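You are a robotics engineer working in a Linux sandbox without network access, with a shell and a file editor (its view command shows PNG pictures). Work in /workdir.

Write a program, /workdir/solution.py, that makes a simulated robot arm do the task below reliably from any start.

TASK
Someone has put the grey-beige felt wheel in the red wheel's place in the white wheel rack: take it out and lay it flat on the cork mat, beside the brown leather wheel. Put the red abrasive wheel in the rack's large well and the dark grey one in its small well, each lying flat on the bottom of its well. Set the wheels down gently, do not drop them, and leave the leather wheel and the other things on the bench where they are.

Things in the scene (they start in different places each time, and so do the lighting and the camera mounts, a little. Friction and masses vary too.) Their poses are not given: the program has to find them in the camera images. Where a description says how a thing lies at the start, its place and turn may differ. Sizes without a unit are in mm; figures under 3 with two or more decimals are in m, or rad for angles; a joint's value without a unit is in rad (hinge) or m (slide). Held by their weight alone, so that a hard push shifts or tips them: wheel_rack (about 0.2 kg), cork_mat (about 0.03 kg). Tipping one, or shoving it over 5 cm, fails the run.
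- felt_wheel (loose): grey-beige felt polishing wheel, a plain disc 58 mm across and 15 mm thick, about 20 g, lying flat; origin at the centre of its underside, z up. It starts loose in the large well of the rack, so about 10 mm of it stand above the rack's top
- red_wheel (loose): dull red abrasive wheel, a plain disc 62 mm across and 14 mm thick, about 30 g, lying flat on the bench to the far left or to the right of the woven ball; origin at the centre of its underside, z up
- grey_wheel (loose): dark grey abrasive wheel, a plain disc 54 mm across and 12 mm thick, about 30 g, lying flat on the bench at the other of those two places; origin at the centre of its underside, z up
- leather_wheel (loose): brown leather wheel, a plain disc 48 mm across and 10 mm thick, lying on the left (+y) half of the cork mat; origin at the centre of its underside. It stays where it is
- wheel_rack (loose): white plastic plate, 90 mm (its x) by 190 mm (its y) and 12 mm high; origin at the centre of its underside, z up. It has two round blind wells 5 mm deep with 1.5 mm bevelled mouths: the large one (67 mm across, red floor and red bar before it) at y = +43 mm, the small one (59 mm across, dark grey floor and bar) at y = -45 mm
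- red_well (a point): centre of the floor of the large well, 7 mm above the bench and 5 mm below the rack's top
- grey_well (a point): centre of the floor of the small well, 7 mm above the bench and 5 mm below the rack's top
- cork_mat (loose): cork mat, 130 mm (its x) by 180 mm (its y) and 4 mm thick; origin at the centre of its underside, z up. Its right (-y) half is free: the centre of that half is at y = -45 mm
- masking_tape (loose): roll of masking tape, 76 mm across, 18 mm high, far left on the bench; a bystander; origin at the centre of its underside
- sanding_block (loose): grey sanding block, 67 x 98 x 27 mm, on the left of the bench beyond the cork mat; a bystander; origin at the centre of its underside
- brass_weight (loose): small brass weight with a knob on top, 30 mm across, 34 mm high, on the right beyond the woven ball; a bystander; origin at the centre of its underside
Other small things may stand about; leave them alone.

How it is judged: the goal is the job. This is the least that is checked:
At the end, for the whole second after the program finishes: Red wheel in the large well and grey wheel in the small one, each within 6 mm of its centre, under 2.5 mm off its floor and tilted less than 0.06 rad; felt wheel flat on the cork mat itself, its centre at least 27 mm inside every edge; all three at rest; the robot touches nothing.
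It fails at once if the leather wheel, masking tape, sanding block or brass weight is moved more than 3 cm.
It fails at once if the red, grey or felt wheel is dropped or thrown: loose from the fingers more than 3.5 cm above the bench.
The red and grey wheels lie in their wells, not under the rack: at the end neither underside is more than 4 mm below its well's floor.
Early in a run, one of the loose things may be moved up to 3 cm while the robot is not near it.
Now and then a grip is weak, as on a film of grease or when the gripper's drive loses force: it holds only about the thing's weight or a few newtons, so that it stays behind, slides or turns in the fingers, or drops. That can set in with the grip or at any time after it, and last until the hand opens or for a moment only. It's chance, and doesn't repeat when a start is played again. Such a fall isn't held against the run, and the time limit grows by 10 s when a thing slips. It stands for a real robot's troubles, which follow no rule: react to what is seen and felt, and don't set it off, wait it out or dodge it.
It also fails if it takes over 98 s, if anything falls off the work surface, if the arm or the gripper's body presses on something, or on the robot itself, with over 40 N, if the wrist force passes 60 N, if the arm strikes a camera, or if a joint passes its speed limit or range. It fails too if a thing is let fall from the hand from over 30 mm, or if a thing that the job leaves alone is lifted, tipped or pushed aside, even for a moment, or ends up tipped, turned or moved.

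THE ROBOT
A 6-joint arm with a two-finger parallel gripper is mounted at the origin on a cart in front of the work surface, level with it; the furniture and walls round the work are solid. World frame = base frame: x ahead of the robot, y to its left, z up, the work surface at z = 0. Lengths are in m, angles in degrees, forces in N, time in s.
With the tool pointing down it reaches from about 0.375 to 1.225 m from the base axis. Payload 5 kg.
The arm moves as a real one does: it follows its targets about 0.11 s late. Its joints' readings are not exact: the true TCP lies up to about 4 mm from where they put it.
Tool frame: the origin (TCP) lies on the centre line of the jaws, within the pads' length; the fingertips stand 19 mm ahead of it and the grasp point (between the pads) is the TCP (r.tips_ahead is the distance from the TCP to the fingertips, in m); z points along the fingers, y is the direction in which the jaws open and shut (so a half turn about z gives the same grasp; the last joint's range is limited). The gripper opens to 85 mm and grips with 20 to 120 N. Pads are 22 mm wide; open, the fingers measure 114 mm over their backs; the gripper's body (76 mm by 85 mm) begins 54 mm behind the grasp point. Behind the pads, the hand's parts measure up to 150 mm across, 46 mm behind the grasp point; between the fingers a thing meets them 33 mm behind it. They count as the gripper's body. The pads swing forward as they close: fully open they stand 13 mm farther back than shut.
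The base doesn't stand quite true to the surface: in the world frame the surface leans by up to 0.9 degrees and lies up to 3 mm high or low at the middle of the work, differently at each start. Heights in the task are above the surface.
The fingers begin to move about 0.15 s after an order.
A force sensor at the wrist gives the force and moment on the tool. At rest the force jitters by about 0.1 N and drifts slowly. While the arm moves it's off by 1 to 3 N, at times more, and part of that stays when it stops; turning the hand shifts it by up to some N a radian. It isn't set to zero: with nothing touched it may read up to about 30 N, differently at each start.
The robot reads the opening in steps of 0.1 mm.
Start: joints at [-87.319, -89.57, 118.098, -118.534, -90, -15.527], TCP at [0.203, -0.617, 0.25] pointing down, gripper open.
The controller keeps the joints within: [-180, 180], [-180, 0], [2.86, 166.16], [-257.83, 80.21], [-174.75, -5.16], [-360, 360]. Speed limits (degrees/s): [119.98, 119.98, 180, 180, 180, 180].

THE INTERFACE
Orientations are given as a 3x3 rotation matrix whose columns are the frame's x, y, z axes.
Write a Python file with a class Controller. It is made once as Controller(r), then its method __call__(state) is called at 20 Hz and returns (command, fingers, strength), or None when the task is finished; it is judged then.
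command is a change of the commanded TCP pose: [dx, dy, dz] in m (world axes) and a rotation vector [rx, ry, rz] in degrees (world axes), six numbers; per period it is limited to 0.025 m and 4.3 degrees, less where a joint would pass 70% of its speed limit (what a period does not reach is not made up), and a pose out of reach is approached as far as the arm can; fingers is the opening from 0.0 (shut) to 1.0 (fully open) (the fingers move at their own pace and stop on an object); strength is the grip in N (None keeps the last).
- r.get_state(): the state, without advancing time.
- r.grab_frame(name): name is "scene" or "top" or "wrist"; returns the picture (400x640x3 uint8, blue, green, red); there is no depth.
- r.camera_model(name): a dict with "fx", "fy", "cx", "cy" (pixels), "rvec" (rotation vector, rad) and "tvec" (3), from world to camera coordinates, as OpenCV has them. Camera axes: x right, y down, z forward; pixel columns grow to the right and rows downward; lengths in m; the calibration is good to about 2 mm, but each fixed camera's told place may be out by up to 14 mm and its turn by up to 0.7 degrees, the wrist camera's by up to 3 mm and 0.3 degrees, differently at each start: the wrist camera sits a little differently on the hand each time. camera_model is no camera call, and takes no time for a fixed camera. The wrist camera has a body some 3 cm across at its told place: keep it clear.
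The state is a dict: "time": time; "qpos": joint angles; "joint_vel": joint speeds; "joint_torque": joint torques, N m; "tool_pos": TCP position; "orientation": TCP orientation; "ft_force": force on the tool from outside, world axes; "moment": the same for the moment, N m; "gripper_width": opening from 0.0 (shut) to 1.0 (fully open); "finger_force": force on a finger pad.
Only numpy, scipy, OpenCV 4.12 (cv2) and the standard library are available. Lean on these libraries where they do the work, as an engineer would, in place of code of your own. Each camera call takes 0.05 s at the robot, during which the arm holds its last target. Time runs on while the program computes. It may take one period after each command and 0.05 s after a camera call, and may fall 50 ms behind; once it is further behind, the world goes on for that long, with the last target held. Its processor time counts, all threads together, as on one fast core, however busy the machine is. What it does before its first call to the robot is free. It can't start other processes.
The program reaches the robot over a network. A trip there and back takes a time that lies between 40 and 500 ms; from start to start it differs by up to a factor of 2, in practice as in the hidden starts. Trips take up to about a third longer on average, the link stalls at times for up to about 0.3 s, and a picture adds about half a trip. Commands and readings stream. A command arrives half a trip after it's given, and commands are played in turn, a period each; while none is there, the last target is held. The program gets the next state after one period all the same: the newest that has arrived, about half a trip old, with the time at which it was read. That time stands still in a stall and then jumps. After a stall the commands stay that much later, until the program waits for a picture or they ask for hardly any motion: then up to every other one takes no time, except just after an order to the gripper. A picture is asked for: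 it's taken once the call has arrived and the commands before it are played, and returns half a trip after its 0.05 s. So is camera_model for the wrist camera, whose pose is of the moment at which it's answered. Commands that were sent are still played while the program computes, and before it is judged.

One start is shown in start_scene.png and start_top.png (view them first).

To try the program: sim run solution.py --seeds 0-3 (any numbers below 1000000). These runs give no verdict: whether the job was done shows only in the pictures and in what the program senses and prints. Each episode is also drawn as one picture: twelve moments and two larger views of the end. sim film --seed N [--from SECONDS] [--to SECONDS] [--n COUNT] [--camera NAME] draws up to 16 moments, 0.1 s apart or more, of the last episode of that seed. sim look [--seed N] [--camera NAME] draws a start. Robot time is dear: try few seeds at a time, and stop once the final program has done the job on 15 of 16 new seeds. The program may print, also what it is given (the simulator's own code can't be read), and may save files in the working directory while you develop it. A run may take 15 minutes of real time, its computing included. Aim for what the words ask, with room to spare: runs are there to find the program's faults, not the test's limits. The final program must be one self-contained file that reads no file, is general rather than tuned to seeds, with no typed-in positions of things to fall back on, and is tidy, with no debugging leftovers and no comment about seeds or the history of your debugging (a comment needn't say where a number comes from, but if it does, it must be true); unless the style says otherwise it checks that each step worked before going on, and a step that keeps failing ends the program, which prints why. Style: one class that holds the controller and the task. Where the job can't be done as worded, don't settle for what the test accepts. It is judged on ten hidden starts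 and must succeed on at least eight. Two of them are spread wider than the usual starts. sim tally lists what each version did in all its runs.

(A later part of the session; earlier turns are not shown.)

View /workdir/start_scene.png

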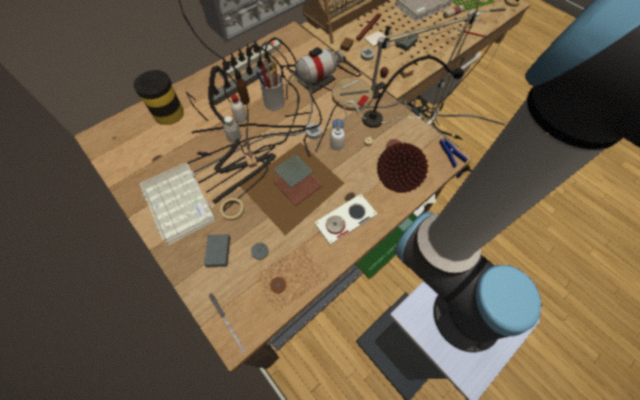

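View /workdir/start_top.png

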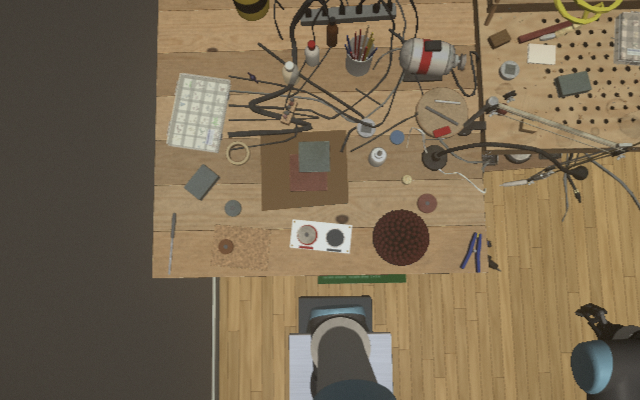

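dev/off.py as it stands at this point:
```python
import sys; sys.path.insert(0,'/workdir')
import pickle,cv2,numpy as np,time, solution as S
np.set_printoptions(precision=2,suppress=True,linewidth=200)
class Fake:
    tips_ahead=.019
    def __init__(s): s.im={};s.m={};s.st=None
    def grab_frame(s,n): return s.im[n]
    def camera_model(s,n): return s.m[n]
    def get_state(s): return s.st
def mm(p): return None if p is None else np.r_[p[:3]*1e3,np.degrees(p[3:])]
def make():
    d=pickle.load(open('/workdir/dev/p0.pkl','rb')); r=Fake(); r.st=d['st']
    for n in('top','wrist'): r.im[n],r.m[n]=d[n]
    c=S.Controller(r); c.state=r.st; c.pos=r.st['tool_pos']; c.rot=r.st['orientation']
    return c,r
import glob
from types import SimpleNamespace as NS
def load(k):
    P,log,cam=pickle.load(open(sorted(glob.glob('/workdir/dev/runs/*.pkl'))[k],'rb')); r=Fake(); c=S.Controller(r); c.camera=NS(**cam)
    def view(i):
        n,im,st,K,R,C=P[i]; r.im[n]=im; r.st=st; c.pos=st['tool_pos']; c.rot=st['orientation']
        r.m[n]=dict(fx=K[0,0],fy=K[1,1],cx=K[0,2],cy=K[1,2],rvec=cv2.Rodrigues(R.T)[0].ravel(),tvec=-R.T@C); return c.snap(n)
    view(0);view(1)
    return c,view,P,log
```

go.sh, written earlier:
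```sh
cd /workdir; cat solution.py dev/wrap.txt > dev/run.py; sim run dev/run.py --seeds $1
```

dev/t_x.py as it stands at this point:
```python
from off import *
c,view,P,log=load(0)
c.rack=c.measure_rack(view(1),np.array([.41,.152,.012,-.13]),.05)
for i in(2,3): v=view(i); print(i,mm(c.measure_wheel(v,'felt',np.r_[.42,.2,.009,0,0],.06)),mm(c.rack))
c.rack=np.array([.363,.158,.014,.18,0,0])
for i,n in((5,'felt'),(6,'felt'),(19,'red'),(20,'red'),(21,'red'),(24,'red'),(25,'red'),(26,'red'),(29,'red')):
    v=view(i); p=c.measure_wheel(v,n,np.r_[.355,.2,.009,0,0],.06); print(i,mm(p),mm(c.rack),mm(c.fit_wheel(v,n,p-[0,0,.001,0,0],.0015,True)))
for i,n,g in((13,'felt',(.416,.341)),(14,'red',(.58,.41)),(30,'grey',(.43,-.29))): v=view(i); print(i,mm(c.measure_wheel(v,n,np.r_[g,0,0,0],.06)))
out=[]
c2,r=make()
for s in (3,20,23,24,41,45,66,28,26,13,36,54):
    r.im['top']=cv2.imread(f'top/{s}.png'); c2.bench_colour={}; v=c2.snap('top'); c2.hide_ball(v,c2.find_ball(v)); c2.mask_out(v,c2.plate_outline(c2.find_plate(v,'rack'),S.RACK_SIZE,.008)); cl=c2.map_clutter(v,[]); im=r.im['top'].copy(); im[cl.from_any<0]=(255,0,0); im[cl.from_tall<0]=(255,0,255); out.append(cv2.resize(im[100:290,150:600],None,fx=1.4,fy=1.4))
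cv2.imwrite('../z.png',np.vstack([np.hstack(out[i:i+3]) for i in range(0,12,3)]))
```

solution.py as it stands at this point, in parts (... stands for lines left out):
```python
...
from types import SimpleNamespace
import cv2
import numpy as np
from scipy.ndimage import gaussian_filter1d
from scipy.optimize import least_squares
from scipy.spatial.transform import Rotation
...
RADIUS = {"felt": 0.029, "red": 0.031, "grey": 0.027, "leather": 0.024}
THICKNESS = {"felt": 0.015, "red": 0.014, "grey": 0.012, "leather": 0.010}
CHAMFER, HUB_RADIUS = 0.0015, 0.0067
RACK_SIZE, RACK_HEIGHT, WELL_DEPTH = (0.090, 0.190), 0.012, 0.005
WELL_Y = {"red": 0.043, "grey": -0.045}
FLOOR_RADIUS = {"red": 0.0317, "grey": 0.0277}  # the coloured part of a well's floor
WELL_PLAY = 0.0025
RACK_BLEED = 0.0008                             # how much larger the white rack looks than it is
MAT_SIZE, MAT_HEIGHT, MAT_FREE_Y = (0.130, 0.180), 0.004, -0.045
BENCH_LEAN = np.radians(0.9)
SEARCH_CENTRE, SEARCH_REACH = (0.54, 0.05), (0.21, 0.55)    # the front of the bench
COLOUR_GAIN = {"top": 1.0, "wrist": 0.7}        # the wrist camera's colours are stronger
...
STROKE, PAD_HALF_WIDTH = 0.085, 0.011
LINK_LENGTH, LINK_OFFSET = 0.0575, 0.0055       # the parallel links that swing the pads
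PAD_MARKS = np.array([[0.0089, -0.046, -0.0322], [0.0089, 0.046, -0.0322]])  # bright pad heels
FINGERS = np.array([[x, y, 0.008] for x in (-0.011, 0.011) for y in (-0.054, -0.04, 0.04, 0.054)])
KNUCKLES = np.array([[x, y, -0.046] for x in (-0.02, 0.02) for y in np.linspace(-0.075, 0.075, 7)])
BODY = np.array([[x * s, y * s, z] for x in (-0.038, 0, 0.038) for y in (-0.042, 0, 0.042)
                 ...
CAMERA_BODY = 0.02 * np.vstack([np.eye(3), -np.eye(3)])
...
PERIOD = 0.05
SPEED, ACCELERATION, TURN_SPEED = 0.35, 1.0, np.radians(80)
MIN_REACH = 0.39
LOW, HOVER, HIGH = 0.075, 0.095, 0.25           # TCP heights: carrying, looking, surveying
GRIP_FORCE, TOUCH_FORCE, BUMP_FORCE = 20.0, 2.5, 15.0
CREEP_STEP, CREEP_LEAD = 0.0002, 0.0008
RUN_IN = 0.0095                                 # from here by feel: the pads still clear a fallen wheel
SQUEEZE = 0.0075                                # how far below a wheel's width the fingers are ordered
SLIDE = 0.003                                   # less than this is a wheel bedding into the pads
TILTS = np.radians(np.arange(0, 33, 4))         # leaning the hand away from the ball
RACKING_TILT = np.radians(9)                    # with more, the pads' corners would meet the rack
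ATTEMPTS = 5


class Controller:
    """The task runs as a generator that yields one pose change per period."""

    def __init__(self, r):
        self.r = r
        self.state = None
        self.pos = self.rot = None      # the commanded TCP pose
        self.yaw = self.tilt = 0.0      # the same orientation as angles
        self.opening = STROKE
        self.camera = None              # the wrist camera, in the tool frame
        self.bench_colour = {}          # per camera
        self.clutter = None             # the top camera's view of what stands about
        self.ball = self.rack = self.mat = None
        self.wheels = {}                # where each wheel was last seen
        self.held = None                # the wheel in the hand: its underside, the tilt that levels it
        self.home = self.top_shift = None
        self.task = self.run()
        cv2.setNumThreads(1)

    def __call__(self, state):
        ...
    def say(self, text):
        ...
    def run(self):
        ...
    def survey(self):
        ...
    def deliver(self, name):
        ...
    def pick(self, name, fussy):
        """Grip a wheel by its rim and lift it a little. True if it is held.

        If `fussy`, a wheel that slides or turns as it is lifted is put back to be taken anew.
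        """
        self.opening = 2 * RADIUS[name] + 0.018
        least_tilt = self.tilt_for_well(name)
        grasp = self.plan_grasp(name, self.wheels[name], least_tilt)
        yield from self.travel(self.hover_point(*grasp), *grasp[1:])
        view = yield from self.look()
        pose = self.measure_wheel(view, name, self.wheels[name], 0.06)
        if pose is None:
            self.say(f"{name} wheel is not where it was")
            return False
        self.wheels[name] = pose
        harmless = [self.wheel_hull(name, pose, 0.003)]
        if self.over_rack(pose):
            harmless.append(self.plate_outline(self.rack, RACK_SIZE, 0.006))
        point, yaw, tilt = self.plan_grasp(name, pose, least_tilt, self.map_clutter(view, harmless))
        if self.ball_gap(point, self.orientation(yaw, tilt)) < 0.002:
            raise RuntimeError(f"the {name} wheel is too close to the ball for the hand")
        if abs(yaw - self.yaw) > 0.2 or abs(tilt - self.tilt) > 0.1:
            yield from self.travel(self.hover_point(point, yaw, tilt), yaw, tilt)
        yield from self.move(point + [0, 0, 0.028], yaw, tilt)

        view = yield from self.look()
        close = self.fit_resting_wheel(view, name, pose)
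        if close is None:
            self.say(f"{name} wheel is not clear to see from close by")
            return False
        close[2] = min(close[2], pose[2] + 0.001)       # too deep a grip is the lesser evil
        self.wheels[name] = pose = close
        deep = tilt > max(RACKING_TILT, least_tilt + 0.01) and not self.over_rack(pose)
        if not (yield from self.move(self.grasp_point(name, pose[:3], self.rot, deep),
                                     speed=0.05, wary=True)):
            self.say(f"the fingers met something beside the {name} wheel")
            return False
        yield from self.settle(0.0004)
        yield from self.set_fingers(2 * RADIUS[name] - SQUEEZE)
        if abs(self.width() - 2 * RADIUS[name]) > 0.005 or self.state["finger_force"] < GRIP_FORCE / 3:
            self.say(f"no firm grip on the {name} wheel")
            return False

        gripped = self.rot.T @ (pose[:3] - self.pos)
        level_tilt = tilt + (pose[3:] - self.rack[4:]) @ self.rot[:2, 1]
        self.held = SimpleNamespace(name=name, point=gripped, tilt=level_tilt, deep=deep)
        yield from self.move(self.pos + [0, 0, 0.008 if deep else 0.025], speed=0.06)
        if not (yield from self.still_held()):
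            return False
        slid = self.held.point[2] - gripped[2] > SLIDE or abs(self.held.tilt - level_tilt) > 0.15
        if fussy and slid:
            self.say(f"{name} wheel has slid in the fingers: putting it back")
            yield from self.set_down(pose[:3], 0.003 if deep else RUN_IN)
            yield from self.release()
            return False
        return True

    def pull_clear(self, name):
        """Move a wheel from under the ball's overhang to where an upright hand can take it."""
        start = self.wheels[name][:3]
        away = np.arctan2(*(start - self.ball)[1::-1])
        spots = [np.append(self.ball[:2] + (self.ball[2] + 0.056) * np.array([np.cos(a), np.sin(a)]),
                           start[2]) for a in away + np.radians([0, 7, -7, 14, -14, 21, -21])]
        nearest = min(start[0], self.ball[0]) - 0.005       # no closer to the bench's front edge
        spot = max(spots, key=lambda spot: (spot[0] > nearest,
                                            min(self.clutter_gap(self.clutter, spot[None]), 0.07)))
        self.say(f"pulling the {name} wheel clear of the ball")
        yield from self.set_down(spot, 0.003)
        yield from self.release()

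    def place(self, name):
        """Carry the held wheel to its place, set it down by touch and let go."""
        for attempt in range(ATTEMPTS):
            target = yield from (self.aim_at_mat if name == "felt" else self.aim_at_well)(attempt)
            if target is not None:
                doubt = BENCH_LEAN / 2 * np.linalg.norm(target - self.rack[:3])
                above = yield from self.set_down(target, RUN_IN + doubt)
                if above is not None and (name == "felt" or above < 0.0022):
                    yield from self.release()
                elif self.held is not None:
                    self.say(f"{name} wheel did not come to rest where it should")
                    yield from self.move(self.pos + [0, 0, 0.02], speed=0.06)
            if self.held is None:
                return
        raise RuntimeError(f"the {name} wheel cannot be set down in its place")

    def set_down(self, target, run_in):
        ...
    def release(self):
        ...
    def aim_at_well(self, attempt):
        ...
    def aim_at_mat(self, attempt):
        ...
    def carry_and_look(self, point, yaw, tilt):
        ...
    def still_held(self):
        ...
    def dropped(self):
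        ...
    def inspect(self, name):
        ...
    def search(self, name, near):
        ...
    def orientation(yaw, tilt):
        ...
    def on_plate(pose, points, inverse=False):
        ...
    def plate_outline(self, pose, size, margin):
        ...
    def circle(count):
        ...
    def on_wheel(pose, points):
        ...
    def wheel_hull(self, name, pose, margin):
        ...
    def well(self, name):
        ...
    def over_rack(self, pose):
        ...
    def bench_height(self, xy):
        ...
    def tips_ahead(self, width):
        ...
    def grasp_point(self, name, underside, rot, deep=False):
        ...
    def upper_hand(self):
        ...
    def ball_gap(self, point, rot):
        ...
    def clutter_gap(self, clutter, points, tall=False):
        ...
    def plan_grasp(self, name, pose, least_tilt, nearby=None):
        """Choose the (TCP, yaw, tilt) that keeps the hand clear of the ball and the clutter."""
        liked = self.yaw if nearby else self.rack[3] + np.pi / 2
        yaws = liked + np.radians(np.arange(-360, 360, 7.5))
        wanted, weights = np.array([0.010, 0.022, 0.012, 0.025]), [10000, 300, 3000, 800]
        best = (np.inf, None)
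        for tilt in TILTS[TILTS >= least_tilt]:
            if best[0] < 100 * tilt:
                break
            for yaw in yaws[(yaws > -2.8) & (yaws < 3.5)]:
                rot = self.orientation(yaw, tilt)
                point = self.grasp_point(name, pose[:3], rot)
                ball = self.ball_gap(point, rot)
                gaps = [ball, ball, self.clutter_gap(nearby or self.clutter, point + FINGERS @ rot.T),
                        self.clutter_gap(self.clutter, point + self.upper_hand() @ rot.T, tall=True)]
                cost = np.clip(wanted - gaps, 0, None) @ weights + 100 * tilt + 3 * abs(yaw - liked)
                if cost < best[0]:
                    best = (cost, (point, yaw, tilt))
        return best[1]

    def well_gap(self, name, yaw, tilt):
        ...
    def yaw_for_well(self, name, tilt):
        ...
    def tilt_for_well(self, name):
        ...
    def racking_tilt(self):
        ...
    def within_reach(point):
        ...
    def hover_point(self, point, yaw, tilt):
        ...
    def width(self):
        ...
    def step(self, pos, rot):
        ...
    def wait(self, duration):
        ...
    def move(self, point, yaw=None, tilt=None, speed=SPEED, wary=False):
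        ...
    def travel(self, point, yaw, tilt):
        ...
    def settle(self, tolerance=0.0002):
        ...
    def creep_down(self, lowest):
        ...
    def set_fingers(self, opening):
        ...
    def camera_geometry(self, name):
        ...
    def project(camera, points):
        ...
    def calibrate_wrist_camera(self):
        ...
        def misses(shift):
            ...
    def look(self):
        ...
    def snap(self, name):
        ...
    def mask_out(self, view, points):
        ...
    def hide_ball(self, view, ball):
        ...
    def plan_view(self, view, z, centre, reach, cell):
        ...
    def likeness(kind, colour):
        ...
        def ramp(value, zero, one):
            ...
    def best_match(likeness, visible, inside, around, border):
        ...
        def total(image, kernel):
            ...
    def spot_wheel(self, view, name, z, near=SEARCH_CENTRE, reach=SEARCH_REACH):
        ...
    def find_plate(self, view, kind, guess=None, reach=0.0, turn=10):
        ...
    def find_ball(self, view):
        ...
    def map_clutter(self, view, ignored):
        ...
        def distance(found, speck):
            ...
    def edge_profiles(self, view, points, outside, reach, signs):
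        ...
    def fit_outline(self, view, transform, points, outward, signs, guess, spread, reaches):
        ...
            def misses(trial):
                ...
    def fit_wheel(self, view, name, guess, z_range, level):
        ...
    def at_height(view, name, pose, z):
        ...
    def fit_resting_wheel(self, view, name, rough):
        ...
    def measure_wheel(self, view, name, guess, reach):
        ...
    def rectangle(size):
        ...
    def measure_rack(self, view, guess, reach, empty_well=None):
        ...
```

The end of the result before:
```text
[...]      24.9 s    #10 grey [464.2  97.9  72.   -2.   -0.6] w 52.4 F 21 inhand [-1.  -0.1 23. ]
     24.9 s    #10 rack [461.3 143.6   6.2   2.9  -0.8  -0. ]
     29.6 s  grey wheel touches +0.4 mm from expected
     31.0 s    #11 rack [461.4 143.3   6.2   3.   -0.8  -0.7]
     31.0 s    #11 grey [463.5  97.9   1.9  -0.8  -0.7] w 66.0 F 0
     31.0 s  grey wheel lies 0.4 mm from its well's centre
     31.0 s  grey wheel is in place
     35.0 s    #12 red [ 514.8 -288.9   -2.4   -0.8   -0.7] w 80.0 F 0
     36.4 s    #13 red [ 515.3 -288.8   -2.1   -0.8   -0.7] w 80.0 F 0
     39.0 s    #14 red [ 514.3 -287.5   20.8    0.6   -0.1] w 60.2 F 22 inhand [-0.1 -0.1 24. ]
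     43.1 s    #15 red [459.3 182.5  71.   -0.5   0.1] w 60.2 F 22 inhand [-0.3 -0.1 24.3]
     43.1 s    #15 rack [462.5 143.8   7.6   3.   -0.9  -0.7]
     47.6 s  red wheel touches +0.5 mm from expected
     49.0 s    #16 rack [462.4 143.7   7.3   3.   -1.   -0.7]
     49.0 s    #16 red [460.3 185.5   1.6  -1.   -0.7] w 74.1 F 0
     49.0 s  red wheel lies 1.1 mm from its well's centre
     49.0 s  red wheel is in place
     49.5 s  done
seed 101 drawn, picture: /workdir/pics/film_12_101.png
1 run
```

```bash
cd /workdir; sim run solution.py --seeds 200-203; sim run solution.py --seeds 204-207
```

```text
seed 200: ran (56.75 s, 1.74 s of it while the program computed)
  peaks (forces smoothed over 0.04 s; joint_speed as a share of its limit): {'wrist_N': 16.3, 'joint_speed': 0.61}
  printed:
     17.8 s  felt wheel touches -0.2 mm from expected
     19.6 s  felt wheel is in place
     33.9 s  red wheel touches -0.6 mm from expected
     35.4 s  red wheel lies 0.6 mm from its well's centre
     35.4 s  red wheel is in place
     53.2 s  grey wheel touches +0.1 mm from expected
     54.8 s  grey wheel lies 0.5 mm from its well's centre
     54.8 s  grey wheel is in place
     55.3 s  done
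seed 201: ran (63.18 s, 1.71 s of it while the program computed)
  peaks (forces smoothed over 0.04 s; joint_speed as a share of its limit): {'wrist_N': 13.04, 'joint_speed': 0.39}
  printed:
     16.8 s  felt wheel touches +1.7 mm from expected
     18.4 s  felt wheel is in place
     30.9 s  red wheel touches -1.2 mm from expected
     32.4 s  red wheel lies 0.4 mm from its well's centre
     32.4 s  red wheel is in place
     40.4 s  pulling the grey wheel clear of the ball
     43.1 s  grey wheel touches -1.1 mm from expected
     59.8 s  grey wheel touches +0.2 mm from expected
     61.3 s  grey wheel lies 0.3 mm from its well's centre
     61.3 s  grey wheel is in place
     61.8 s  done
seed 202: ran (55.84 s, 2.02 s of it while the program computed)
  peaks (forces smoothed over 0.04 s; joint_speed as a share of its limit): {'wrist_N': 15.24, 'joint_speed': 0.4}
  printed:
      8.8 s  felt wheel slipped out
     22.1 s  felt wheel touches +0.8 mm from expected
     23.6 s  felt wheel is in place
     35.1 s  grey wheel touches +0.4 mm from expected
     36.5 s  grey wheel lies 0.4 mm from its well's centre
     36.5 s  grey wheel is in place
     52.6 s  red wheel touches +0.5 mm from expected
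     54.0 s  red wheel lies 0.7 mm from its well's centre
     54.0 s  red wheel is in place
     54.5 s  done
seed 203: ran (51.37 s, 1.54 s of it while the program computed)
  peaks (forces smoothed over 0.04 s; joint_speed as a share of its limit): {'wrist_N': 15.78, 'joint_speed': 0.39}
  printed:
     17.6 s  felt wheel touches -0.7 mm from expected
     19.1 s  felt wheel is in place
     31.4 s  red wheel touches +0.2 mm from expected
     32.8 s  red wheel lies 0.4 mm from its well's centre
     32.8 s  red wheel is in place
     48.0 s  grey wheel touches +0.1 mm from expected
     49.5 s  grey wheel lies 0.5 mm from its well's centre
     49.5 s  grey wheel is in place
     50.0 s  done
seed 200 drawn, picture: /workdir/pics/film_16_200.png
seed 201 drawn, picture: /workdir/pics/film_16_201.png
seed 202 drawn, picture: /workdir/pics/film_16_202.png
seed 203 drawn, picture: /workdir/pics/film_16_203.png
4 run
seed 204: stopped at 40.34 s: the arm or the gripper's body pressed on something with over 40 N (gripper body on woven_ball_c0) (40.34 s, 1.35 s of it while the program computed)
  peaks (forces smoothed over 0.04 s; joint_speed as a share of its limit): {'wrist_N': 40.26, 'joint_speed': 0.62}
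  printed:
     17.1 s  felt wheel touches +1.3 mm from expected
     18.7 s  felt wheel is in place
     30.8 s  red wheel touches -0.0 mm from expected
     32.3 s  red wheel lies 0.4 mm from its well's centre
     32.3 s  red wheel is in place
     39.6 s  pulling the grey wheel clear of the ball
seed 205: ran (53.54 s, 1.51 s of it while the program computed)
  peaks (forces smoothed over 0.04 s; joint_speed as a share of its limit): {'wrist_N': 16.31, 'joint_speed': 0.44}
  printed:
     16.7 s  felt wheel touches +0.8 mm from expected
     18.2 s  felt wheel is in place
     30.1 s  red wheel touches +0.2 mm from expected
     31.5 s  red wheel lies 0.7 mm from its well's centre
     31.5 s  red wheel is in place
     50.0 s  grey wheel touches +0.3 mm from expected
     51.7 s  grey wheel lies 0.3 mm from its well's centre
     51.7 s  grey wheel is in place
     52.1 s  done
seed 206: ran (50.23 s, 1.63 s of it while the program computed)
  peaks (forces smoothed over 0.04 s; joint_speed as a share of its limit): {'wrist_N': 12.83, 'joint_speed': 0.4}
  printed:
     17.1 s  felt wheel touches +0.1 mm from expected
     18.6 s  felt wheel is in place
     30.2 s  red wheel touches +0.1 mm from expected
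     31.7 s  red wheel lies 0.5 mm from its well's centre
     31.7 s  red wheel is in place
     46.9 s  grey wheel touches +0.7 mm from expected
     48.4 s  grey wheel lies 0.4 mm from its well's centre
     48.4 s  grey wheel is in place
     48.8 s  done
seed 207: ran (56.26 s, 1.87 s of it while the program computed)
  peaks (forces smoothed over 0.04 s; joint_speed as a share of its limit): {'wrist_N': 10.74, 'joint_speed': 0.42}
  printed:
      8.7 s  felt wheel slipped out
     21.9 s  felt wheel touches +1.2 mm from expected
     23.4 s  felt wheel is in place
     35.6 s  red wheel touches +0.2 mm from expected
     37.1 s  red wheel lies 0.4 mm from its well's centre
     37.1 s  red wheel is in place
     53.0 s  grey wheel touches +0.4 mm from expected
     54.4 s  grey wheel lies 0.4 mm from its well's centre
     54.4 s  grey wheel is in place
     54.9 s  done
seed 204 drawn, picture: /workdir/pics/film_20_204.png
seed 205 drawn, picture: /workdir/pics/film_20_205.png
seed 206 drawn, picture: /workdir/pics/film_20_206.png
seed 207 drawn, picture: /workdir/pics/film_20_207.png
4 run
```

```bash
cd /workdir; sim film --seed 204 --from 36 --to 40.3 --n 8 --camera wrist; sim look --seed 204 --camera top; sim tally | tail -3
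```

View /workdir/pics/film_20_204.png

```text
picture: /workdir/pics/part_0_204.png
picture: /workdir/pics/look_92.png
version 8, dev/run.py: 1 runs, on seeds 12; peak wrist force 13 N, highest fall 0 mm, largest shift of a thing to be left alone 0 mm
version 9, dev/run.py: 1 runs, on seeds 101; peak wrist force 11 N, highest fall 0 mm, largest shift of a thing to be left alone 0 mm
version 10, solution.py as it stands: 8 runs, on seeds 200-207; peak wrist force 40 N, highest fall 0 mm, largest shift of a thing to be left alone 0 mm
```

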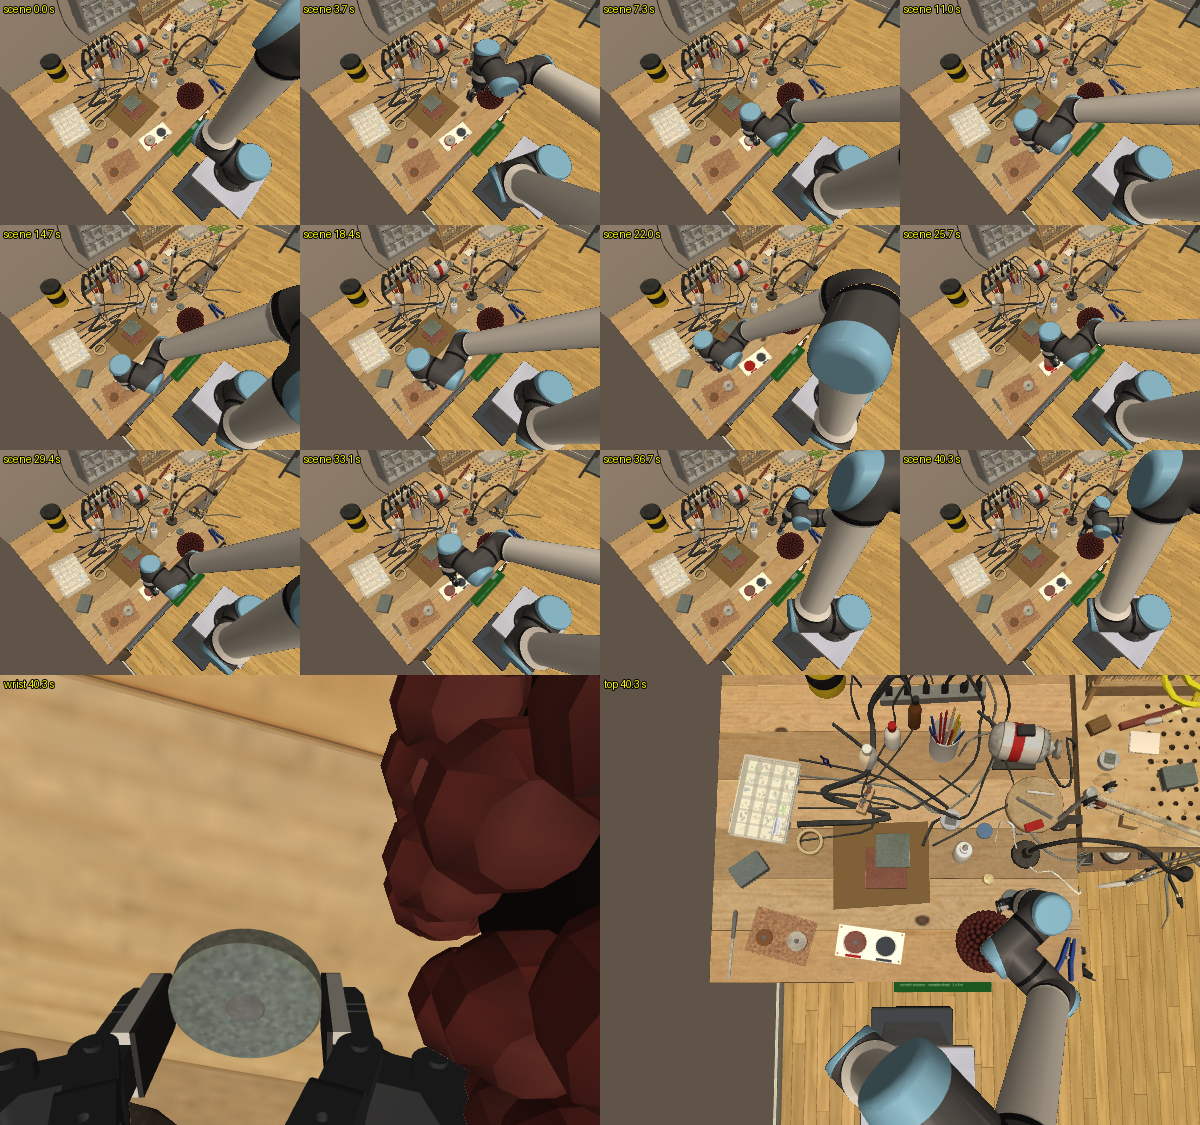

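```bash
cd /workdir; cp pics/look_92.png dev/top/71.png; python3 - <<'E'
s=open('solution.py').read()
def R(a,b):
    global s
    assert s.count(a)==1,(s.count(a),a)
    s=s.replace(a,b)
R("""        for tilt in TILTS[TILTS >= least_tilt]:
            if best[0] < 100 * tilt:
                break
""","""        overhung = np.linalg.norm(pose[:2] - self.ball[:2]) < self.ball[2] + OVERHANG
        for tilt in TILTS[TILTS >= least_tilt]:
            if best[0] < 100 * tilt or (tilt > max(RACKING_TILT, least_tilt) and not overhung):
                break
""")
R("ATTEMPTS = 5","OVERHANG = 0.040                                # a wheel nearer the ball than this may need more\nATTEMPTS = 5")
R("""        spots = [np.append(self.ball[:2] + (self.ball[2] + 0.056) * np.array([np.cos(a), np.sin(a)]),
                           start[2]) for a in away + np.radians([0, 7, -7, 14, -14, 21, -21])]
""","""        distance = self.ball[2] + OVERHANG + 0.016
        spots = [np.append(self.ball[:2] + distance * np.array([np.cos(a), np.sin(a)]), start[2])
                 for a in away + np.radians([0, 7, -7, 14, -14, 21, -21])]
        spots = [spot for spot in spots if self.ball_gap(self.pos + spot - start, self.rot) > 0.012]
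""")
R("""        spot = max(spots, key=lambda spot: (spot[0] > nearest,
                                            min(self.clutter_gap(self.clutter, spot[None]), 0.07)))
""","""        spot = max(spots, default=start, key=lambda spot: (
            spot[0] > nearest, min(self.clutter_gap(self.clutter, spot[None]), 0.07)))
""")
open('solution.py','w').write(s)
E
cd dev; cat > t_plan.py <<'E'
from off import *
import sys,io,contextlib
c0,r=make(); c0.calibrate_wrist_camera(); rng=np.random.default_rng(int(sys.argv[1]))
dense=np.array([[x,y,z] for x in np.linspace(-.038,.038,5) for y in np.linspace(-.0425,.0425,7) for z in np.linspace(-.054,-.16,9)]+[[x,y,z] for x in(-.02,.02) for y in np.linspace(-.075,.075,13) for z in(-.035,-.046,-.06)]+[[x,y,z] for x in(-.011,.011) for y in(-.055,-.045,-.035,.035,.045,.055) for z in(.012,0,-.02)]+list(c0.camera.centre+.02*np.vstack([np.eye(3),-np.eye(3)]))+[[.055*np.cos(a),.055*np.sin(a),z] for a in np.arange(12)*.52 for z in(-.2,-.25,-.3)])
class T(S.Controller):
    def look(s):
        yield np.zeros(6); return None
    def measure_wheel(s,v,n,g,re): return s.true[n].copy()
    def fit_resting_wheel(s,v,n,g): return s.true[n].copy()
    def map_clutter(s,*a): return s.clutter
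    def measure_rack(s,*a,**k): return s.rack
    def still_held(s):
        yield np.zeros(6); return True
    def set_fingers(s,o):
        s.opening=o; yield np.zeros(6)
    def width(s): return 2*S.RADIUS[s.n]-.002
    def creep_down(s,lo):
        yield s.step(np.r_[s.pos[:2],lo+.012],s.rot); return True
    def release(s):
        n=s.held.name; yield from super().release(); s.true[n]=s.wheels[n].copy()
    def say(s,t): s.msgs.append(t)
def cyl(P,c,r,h):
    d=np.linalg.norm(P[:,:2]-c,axis=1)-r; return np.hypot(np.maximum(d,0),np.maximum(P[:,2]-h,0)).min()
rows=[]
for s in rng.permutation(np.arange(1,72))[:30]:
    r.im['top']=cv2.imread(f'top/{s}.png'); c0.bench_colour={}; v=c0.snap('top'); ball=c0.find_ball(v); rack=c0.find_plate(v,'rack'); c0.hide_ball(v,ball); c0.mask_out(v,c0.plate_outline(rack,S.RACK_SIZE,.008))
    W={n:c0.spot_wheel(v,n,0) for n in S.WELL_Y}; cl=c0.map_clutter(v,[c0.wheel_hull(n,p,.008) for n,p in W.items()]); ball[2]=.083
    sh=ball[:2]-[.444,-.198]; bottle=sh+[.70,-.135]; lamp=sh+[.70,-.33]
    neck=np.array([[*lamp,z] for z in(.02,.05,.08)]+[[lamp[0],lamp[1]-d,z] for d,z in((.01,.1),(.03,.13),(.06,.155),(.1,.17),(.14,.175),(.18,.175),(.22,.17))])
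    for k in range(5):
        n=min(W,key=lambda n:W[n][1]); p=W[n].copy()
        while k:
            a=rng.uniform(-2.1,.2); d=rng.uniform(.098,.135) if k<3 else rng.uniform(.12,.26); p[:2]=ball[:2]+d*np.array([np.cos(a),np.sin(a)])
            if .365<p[0]<.67 and c0.clutter_gap(cl,p[None,:3])>.045: break
        c=T(r); c.camera=c0.camera; c.ball=ball; c.rack=np.r_[rack,0,0]; c.clutter=cl; c.n=n; c.true={n:p}; c.wheels={n:p+np.r_[rng.normal(0,.008,2),0,0,0]}; c.msgs=[]
        c.yaw=np.pi/2; c.pos=c.well('red')+[0,0,.09]; c.rot=c.orientation(c.yaw,0); c.task=c.deliver(n); g=np.ones(4); N=0; mt=0
        while c(dict(time=0,tool_pos=c.pos,orientation=c.rot,ft_force=np.zeros(3),finger_force=20)) is not None:
            P=c.pos+dense@c.rot.T; N+=1; mt=max(mt,c.tilt)
            wg=1 if c.held is None else np.linalg.norm(c.wheel_hull(n,np.r_[c.pos+c.rot@c.held.point,0,0],0)-ball,axis=1).min()-ball[2]
            g=np.minimum(g,[np.linalg.norm(P-ball,axis=1).min()-ball[2],wg,cyl(P,bottle,.024,.12),np.linalg.norm(P[:,None]-neck,axis=2).min()-.01])
        d=np.linalg.norm(p[:2]-ball[:2]); rows.append([*g*1e3,N/20]); ok='in place' in c.msgs[-1] and 'giving' not in c.msgs[-1]
        if g.min()<.006 or not ok: print(s,k,n,'d %.0f'%(d*1e3),'ang %.0f'%np.degrees(np.arctan2(*(p[:2]-ball[:2])[::-1])),g*1e3,'tilt %.0f'%np.degrees(mt),sum('pulling' in m for m in c.msgs),c.msgs[-1])
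print(len(rows),np.min(rows,0),np.max(rows,0)[-1])
E
for i in 1 2 3; do python3 t_plan.py $i > p$i.log 2>&1 & done; wait; cat p?.log
```

```text
18 2 grey d 115 ang -5 [ 8.13 25.7   1.46 96.35] tilt 20 1 grey wheel is in place
44 1 red d 104 ang 0 [ 12.58  11.99   0.   104.31] tilt 24 1 red wheel is in place
28 3 red d 208 ang 0 [39.66 86.13  0.   54.07] tilt 0 0 red wheel is in place
57 1 grey d 116 ang 11 [  8.51  25.78   0.   121.82] tilt 16 1 grey wheel is in place
49 1 grey d 114 ang 3 [ 13.72  24.85   0.   104.73] tilt 24 1 grey wheel is in place
150 [ 7.71  7.77  0.   10.49  8.9 ] 18.65
61 0 red d 206 ang -4 [36.58 82.14  3.6  43.09] tilt 0 0 red wheel is in place
39 1 red d 109 ang 11 [ 12.36  16.37   4.58 103.06] tilt 20 1 red wheel is in place
71 2 grey d 102 ang -5 [ 8.94 15.06  0.   90.75] tilt 24 1 grey wheel is in place
150 [7.67 8.56 0.   6.56 8.75] 19.05
43 1 grey d 103 ang -7 [10.59 15.7   0.63 81.03] tilt 24 1 grey wheel is in place
39 1 red d 98 ang -25 [ 6.91  8.06 76.18  4.41] tilt 32 1 red wheel is in place
18 1 grey d 117 ang -1 [ 10.27  26.64   1.46 102.48] tilt 12 1 grey wheel is in place
18 2 grey d 103 ang -4 [ 9.87 15.44  0.   91.9 ] tilt 28 1 grey wheel is in place
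61 0 red d 206 ang -4 [36.58 82.14  3.6  43.09] tilt 0 0 red wheel is in place
68 4 grey d 234 ang -8 [55.38 66.38  3.43 43.29] tilt 0 0 grey wheel is in place
150 [6.91 7.28 0.   4.41 8.75] 18.8
```

```bash
cd /workdir/dev; python3 - <<'E'
s=open('t_plan.py').read()
s=s.replace("            g=np.minimum(","""            bd=np.hypot(np.maximum(np.linalg.norm(P[:,:2]-bottle,axis=1)-.024,0),np.maximum(P[:,2]-.12,0))
            if bd.min()<g[2]: info=(dense[bd.argmin()]*1e3,P[bd.argmin(),2]*1e3//1,c.pos*1e3,np.degrees([c.yaw,c.tilt]),c.msgs[-1:])
            g=np.minimum(""").replace("c.msgs[-1])\nprint","c.msgs[-1],'\\n     ',*info)\nprint")
open('t_plan.py','w').write(s)
E
for i in 1 2 3; do python3 t_plan.py $i > p$i.log 2>&1 & done; wait; cat p?.log; python3 -c "
import cv2,numpy as np,pickle
d=pickle.load(open('p0.pkl','rb'));cv2.imwrite('../z.png',cv2.resize(d['scene'][0][50:190,290:500],None,fx=6,fy=6,interpolation=cv2.INTER_CUBIC))"
```

View /workdir/z.png

```text
18 2 grey d 115 ang -5 [ 8.13 25.7   1.46 96.35] tilt 20 1 grey wheel is in place 
      [  82.98   -1.74 -122.34] 121.0 [ 574.12 -160.41   19.05] [ 5. 12.] ['pulling the grey wheel clear of the ball']
44 1 red d 104 ang 0 [ 12.58  11.99   0.   104.31] tilt 24 1 red wheel is in place 
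      [  82.98   -1.74 -122.34] 104.0 [ 557.28 -175.66   26.62] [ 7.5 24. ] ['pulling the red wheel clear of the ball']
28 3 red d 208 ang 0 [39.66 86.13  0.   54.07] tilt 0 0 red wheel is in place 
      [-38.   42.5 -54. ] 116.0 [ 649.51 -175.6    62.31] [180.   0.] []
57 1 grey d 116 ang 11 [  8.51  25.78   0.   121.82] tilt 16 1 grey wheel is in place 
      [ 102.98   18.26 -122.34] 117.0 [ 538.62 -132.67   19.05] [ 2.5 12. ] ['pulling the grey wheel clear of the ball']
49 1 grey d 114 ang 3 [ 13.72  24.85   0.   104.73] tilt 24 1 grey wheel is in place 
      [ 102.98   18.26 -122.34] 116.0 [ 549.62 -156.47   27.54] [ 7.5 16. ] ['pulling the grey wheel clear of the ball']
150 [ 7.71  7.77  0.   10.49  8.9 ] 18.65
61 0 red d 206 ang -4 [36.58 82.14  3.6  43.09] tilt 0 0 red wheel is in place 
      [-20.  75. -35.] 115.0 [ 652.5  -224.     80.99] [177.5   0. ] []
39 1 red d 109 ang 11 [ 12.36  16.37   4.58 103.06] tilt 20 1 red wheel is in place 
      [  82.98   -1.74 -122.34] 112.0 [ 590.21 -175.09   26.26] [ 2.5 20. ] ['pulling the red wheel clear of the ball']
71 2 grey d 102 ang -5 [ 8.94 15.06  0.   90.75] tilt 24 1 grey wheel is in place 
      [  82.98   -1.74 -122.34] 106.0 [ 565.9  -158.91   28.26] [ 5. 24.] ['pulling the grey wheel clear of the ball']
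150 [7.67 8.56 0.   6.56 8.75] 19.05
43 1 grey d 103 ang -7 [10.59 15.7   0.63 81.03] tilt 24 1 grey wheel is in place 
      [  82.98   -1.74 -122.34] 106.0 [ 586.92 -161.33   28.26] [ 2.5 24. ] ['pulling the grey wheel clear of the ball']
39 1 red d 98 ang -25 [ 6.91  8.06 76.18  4.41] tilt 32 1 red wheel is in place 
      [ 20. -75. -35.] 48.0 [ 580.18 -265.96   26.91] [-35.  28.] ['pulling the red wheel clear of the ball']
18 1 grey d 117 ang -1 [ 10.27  26.64   1.46 102.48] tilt 12 1 grey wheel is in place 
      [  82.98   -1.74 -122.34] 121.0 [ 576.15 -168.25   19.05] [ 5. 12.] ['pulling the grey wheel clear of the ball']
18 2 grey d 103 ang -4 [ 9.87 15.44  0.   91.9 ] tilt 28 1 grey wheel is in place 
      [  82.98   -1.74 -122.34] 106.0 [ 567.31 -172.37   28.26] [ 5. 24.] ['pulling the grey wheel clear of the ball']
61 0 red d 206 ang -4 [36.58 82.14  3.6  43.09] tilt 0 0 red wheel is in place 
      [-20.  75. -35.] 115.0 [ 652.5  -224.     80.99] [177.5   0. ] []
68 4 grey d 234 ang -8 [55.38 66.38  3.43 43.29] tilt 0 0 grey wheel is in place 
      [  82.98   18.26 -102.34] 123.0 [ 638.   -210.06   21.09] [90.  0.] []
150 [6.91 7.28 0.   4.41 8.75] 18.8
```

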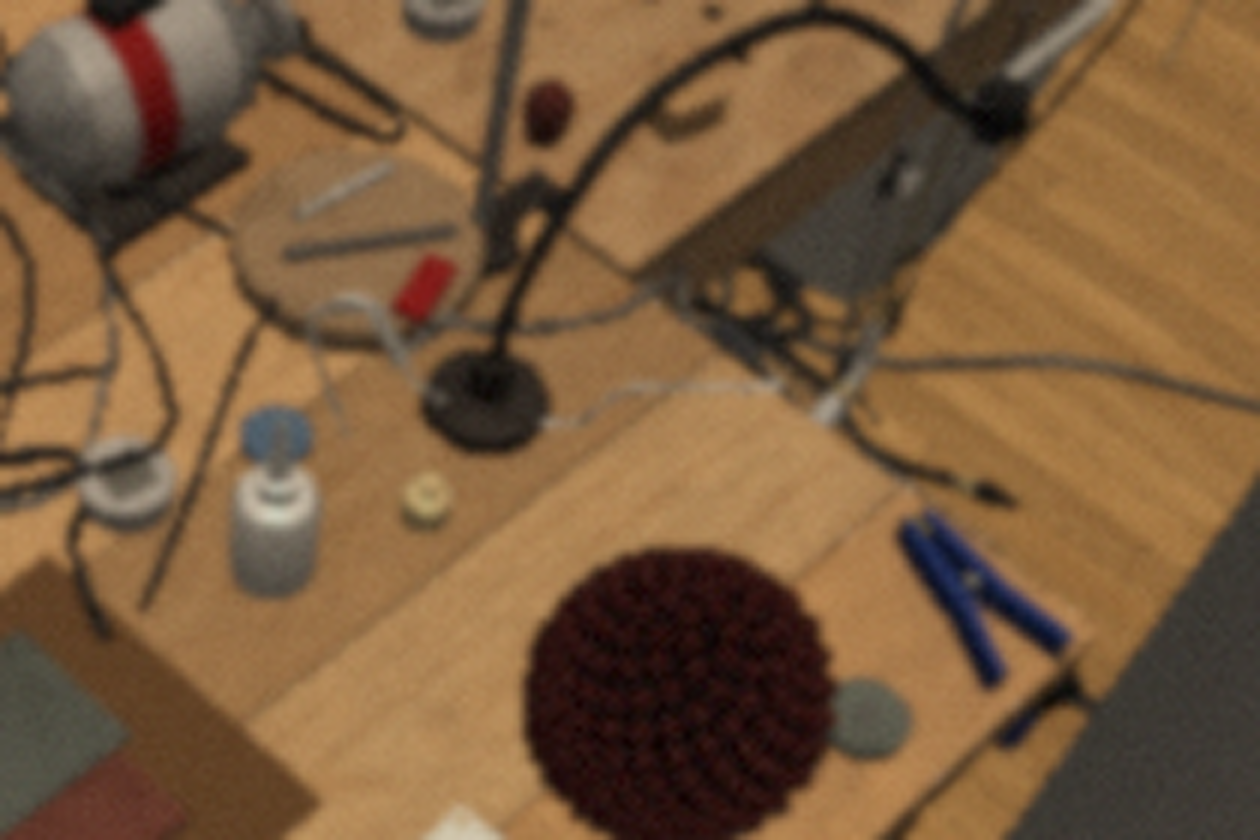

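```bash
cd /workdir; python3 - <<'E'
s=open('solution.py').read()
def R(a,b):
    global s
    assert s.count(a)==1,(s.count(a),a)
    s=s.replace(a,b)
i=s.index("    def pull_clear"); j=s.index("    def place(self")
s=s[:i]+'''    def pull_clear(self, name):
        """Move a wheel from under the ball's overhang to where an upright hand can take it."""
        start = self.wheels[name][:3]
        low = np.vstack([self.pos + FINGERS @ self.rot.T, self.wheel_hull(name, self.wheels[name], 0)])
        high = self.pos + self.upper_hand() @ self.rot.T

        def merit(spot):
            shift = spot - start
            swept = np.vstack([low + shift / 2, low + shift])
            gaps = [self.clutter_gap(self.clutter, swept), self.clutter_gap(self.nearby, low + shift),
                    self.clutter_gap(self.clutter, high + shift, tall=True)]
            clear_of_ball = self.ball_gap(self.pos + shift, self.rot) > 0.012
            clear_of_edge = spot[0] > min(start[0], self.ball[0]) - 0.005
            return clear_of_ball, clear_of_edge, np.minimum(gaps, [0.012, 0.008, 0.02]).sum()

        away = np.arctan2(start[1] - self.ball[1], start[0] - self.ball[0])
        distance = self.ball[2] + OVERHANG + 0.016
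        spots = [np.append(self.ball[:2] + distance * np.array([np.cos(a), np.sin(a)]), start[2])
                 for a in away + np.radians([0, 7, -7, 14, -14, 21, -21])]
        self.say(f"pulling the {name} wheel clear of the ball")
        yield from self.set_down(max(spots, key=merit), 0.003)
        yield from self.release()

'''+s[j:]
R("""        point, yaw, tilt = self.plan_grasp(name, pose, least_tilt, self.map_clutter(view, harmless))
""","""        self.nearby = self.map_clutter(view, harmless)
        point, yaw, tilt = self.plan_grasp(name, pose, least_tilt, self.nearby)
""")
R("        self.ball = self.rack = self.mat = None\n","        self.nearby = None              # the same from the wrist camera, round the wheel to be picked\n        self.ball = self.rack = self.mat = None\n")
open('solution.py','w').write(s)
E
cd dev; for i in 1 2 3; do python3 t_plan.py $i > p$i.log 2>&1 & done; wait; cat p?.log; bash go.sh 204
```

```text
44 1 red d 104 ang 0 [ 12.67  11.99   0.   103.65] tilt 24 1 red wheel is in place 
      [  82.98   -1.74 -122.34] 104.0 [ 563.74 -179.51   26.62] [ 7.5 24. ] ['pulling the red wheel clear of the ball']
28 3 red d 208 ang 0 [39.66 86.13  0.   54.07] tilt 0 0 red wheel is in place 
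      [-38.   42.5 -54. ] 116.0 [ 649.51 -175.6    62.31] [180.   0.] []
15 2 grey d 110 ang -6 [ 9.33 21.63  1.34 83.74] tilt 20 1 grey wheel is in place 
      [  82.98   -1.74 -122.34] 119.0 [ 574.24 -164.86   24.42] [ 0. 16.] ['pulling the grey wheel clear of the ball']
150 [7.71 7.77 0.   7.18 8.9 ] 18.8
6 1 grey d 111 ang -10 [ 7.92 22.04  5.6  81.04] tilt 20 1 grey wheel is in place 
      [  82.98   -1.74 -122.34] 119.0 [ 580.14 -154.6    24.42] [ 2.5 16. ] ['pulling the grey wheel clear of the ball']
61 0 red d 206 ang -4 [36.58 82.14  3.6  43.09] tilt 0 0 red wheel is in place 
      [-20.  75. -35.] 115.0 [ 652.5  -224.     80.99] [177.5   0. ] []
7 1 grey d 118 ang 2 [11.61 27.52  5.82 97.19] tilt 12 1 grey wheel is in place 
      [  82.98   -1.74 -122.34] 121.0 [ 584.43 -135.77   19.05] [-2.5 12. ] ['pulling the grey wheel clear of the ball']
71 2 grey d 102 ang -5 [ 8.94 15.06  5.82 90.75] tilt 24 1 grey wheel is in place 
      [  82.98   -1.74 -122.34] 106.0 [ 577.07 -164.4    28.26] [ 5. 24.] ['pulling the grey wheel clear of the ball']
150 [7.67 8.56 3.6  6.56 8.75] 19.05
43 1 grey d 103 ang -7 [10.59 15.7   0.63 81.03] tilt 24 1 grey wheel is in place 
      [  82.98   -1.74 -122.34] 106.0 [ 586.92 -161.33   28.26] [ 2.5 24. ] ['pulling the grey wheel clear of the ball']
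18 1 grey d 117 ang -1 [ 10.27  26.64   1.46 102.48] tilt 12 1 grey wheel is in place 
      [  82.98   -1.74 -122.34] 121.0 [ 576.15 -168.25   19.05] [ 5. 12.] ['pulling the grey wheel clear of the ball']
18 2 grey d 103 ang -4 [ 9.68 15.44  4.04 91.9 ] tilt 28 1 grey wheel is in place 
      [  82.98   -1.74 -122.34] 106.0 [ 580.46 -174.51   28.26] [ 5. 24.] ['pulling the grey wheel clear of the ball']
61 0 red d 206 ang -4 [36.58 82.14  3.6  43.09] tilt 0 0 red wheel is in place 
      [-20.  75. -35.] 115.0 [ 652.5  -224.     80.99] [177.5   0. ] []
68 4 grey d 234 ang -8 [55.38 66.38  3.43 43.29] tilt 0 0 grey wheel is in place 
      [  82.98   18.26 -102.34] 123.0 [ 638.   -210.06   21.09] [90.  0.] []
38 2 grey d 105 ang -1 [ 9.27 17.13  0.   99.06] tilt 20 1 grey wheel is in place 
      [  82.98   -1.74 -122.34] 114.0 [ 554.55 -172.52   27.94] [ 5. 20.] ['pulling the grey wheel clear of the ball']
150 [ 6.91  7.28  0.   19.62  8.75] 18.65
seed 204: ran (57.5 s, 1.87 s of it while the program computed)
  peaks (forces smoothed over 0.04 s; joint_speed as a share of its limit): {'wrist_N': 11.99, 'joint_speed': 0.62}
  printed:
      3.9 s    #1 rack [436.4 131.9  15.4  -7.5   0.    0.4]
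      3.9 s    plan yaw 82 tilt 0 ballgap 239
      5.9 s    #2 rack [440.3 131.   13.   -7.7   0.    0.4]
      5.9 s    #2 felt [444.  173.    8.    0.    0.4] w 76.0 F 0
      5.9 s    plan yaw 82 tilt 0 ballgap 238
      7.0 s    #3 felt [444.2 173.3   8.    0.    0.4] w 76.0 F 0
      9.8 s    #4 felt [444.1 172.9  31.5  -1.    0.4] w 55.3 F 21 inhand [-0.4 -0.1 22.8]
     11.6 s    #5 felt [460.5 300.9 107.1  -1.1   0.2] w 55.3 F 21 inhand [-0.5 -0.1 22.9]
     11.6 s    #5 mat [462.6 384.4   5.  -16. ]
     17.2 s  felt wheel touches +1.3 mm from expected
     18.8 s    #6 felt [449.8 340.1   4.8   0.    0.4] w 70.0 F 0
     18.8 s    #6 mat [462.6 386.4   5.  -16. ]
     18.8 s  felt wheel is in place
     18.8 s    plan yaw 82 tilt 0 ballgap 413
     20.2 s    #7 red [594.1 312.6   1.3   0.    0.4] w 80.0 F 0
     20.2 s    plan yaw 82 tilt 0 ballgap 396
     21.2 s    #8 red [594.1 313.    1.3   0.    0.4] w 80.0 F 0
     23.9 s    #9 red [593.9 312.7  25.   -0.8   0.5] w 60.5 F 22 inhand [-0.3 -0.1 21.5]
     25.8 s    #10 red [445.9 173.2  73.4  -1.1   0.4] w 60.5 F 22 inhand [-0.5 -0.1 21.6]
     25.8 s    #10 rack [440.4 131.1  13.2  -7.7   0.    0.4]
     29.0 s  red wheel touches +5.1 mm from expected
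     29.0 s  red wheel did not come to rest where it should
     30.8 s    #11 red [446.1 173.5  83.6  -0.7   0.4] w 59.8 F 22 inhand [-0.3 -0.1 26.4]
     30.8 s    #11 rack [440.4 131.1  13.7  -7.6  -0.3   0.4]
     36.3 s  red wheel touches -1.3 mm from expected
     37.8 s    #12 rack [440.4 131.   13.3  -7.6  -0.3   0.4]
     37.8 s    #12 red [446.1 173.6   8.1  -0.3   0.4] w 74.1 F 0
     37.8 s  red wheel lies 0.0 mm from its well's centre
     37.8 s  red wheel is in place
     37.8 s    plan yaw 195 tilt 8 ballgap 23
     41.6 s    #13 grey [ 593.5 -289.8   -2.5   -0.3    0.4] w 71.9 F 0
     41.6 s    plan yaw 195 tilt 8 ballgap 25
     42.6 s    #14 grey [ 593.2 -289.5   -2.2   -0.3    0.4] w 71.9 F 0
     45.4 s    #15 grey [ 594.8 -289.2   20.6    0.1   -1. ] w 52.2 F 21 inhand [-0.2 -0.1 24.9]
     49.3 s    #16 grey [433.7  82.5  70.2  -1.1   0.1] w 52.2 F 21 inhand [-0.5 -0.2 25.1]
     49.3 s    #16 rack [439.8 131.2  13.   -7.7  -0.3   0.4]
     54.2 s  grey wheel touches +0.1 mm from expected
     55.6 s    #17 rack [439.7 130.9  12.9  -7.7  -0.2   0.4]
     55.6 s    #17 grey [433.3  85.8   8.1  -0.2   0.4] w 66.0 F 0
     55.6 s  grey wheel lies 0.5 mm from its well's centre
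     55.6 s  grey wheel is in place
     56.1 s  done
seed 204 drawn, picture: /workdir/pics/film_21_204.png
1 run
```

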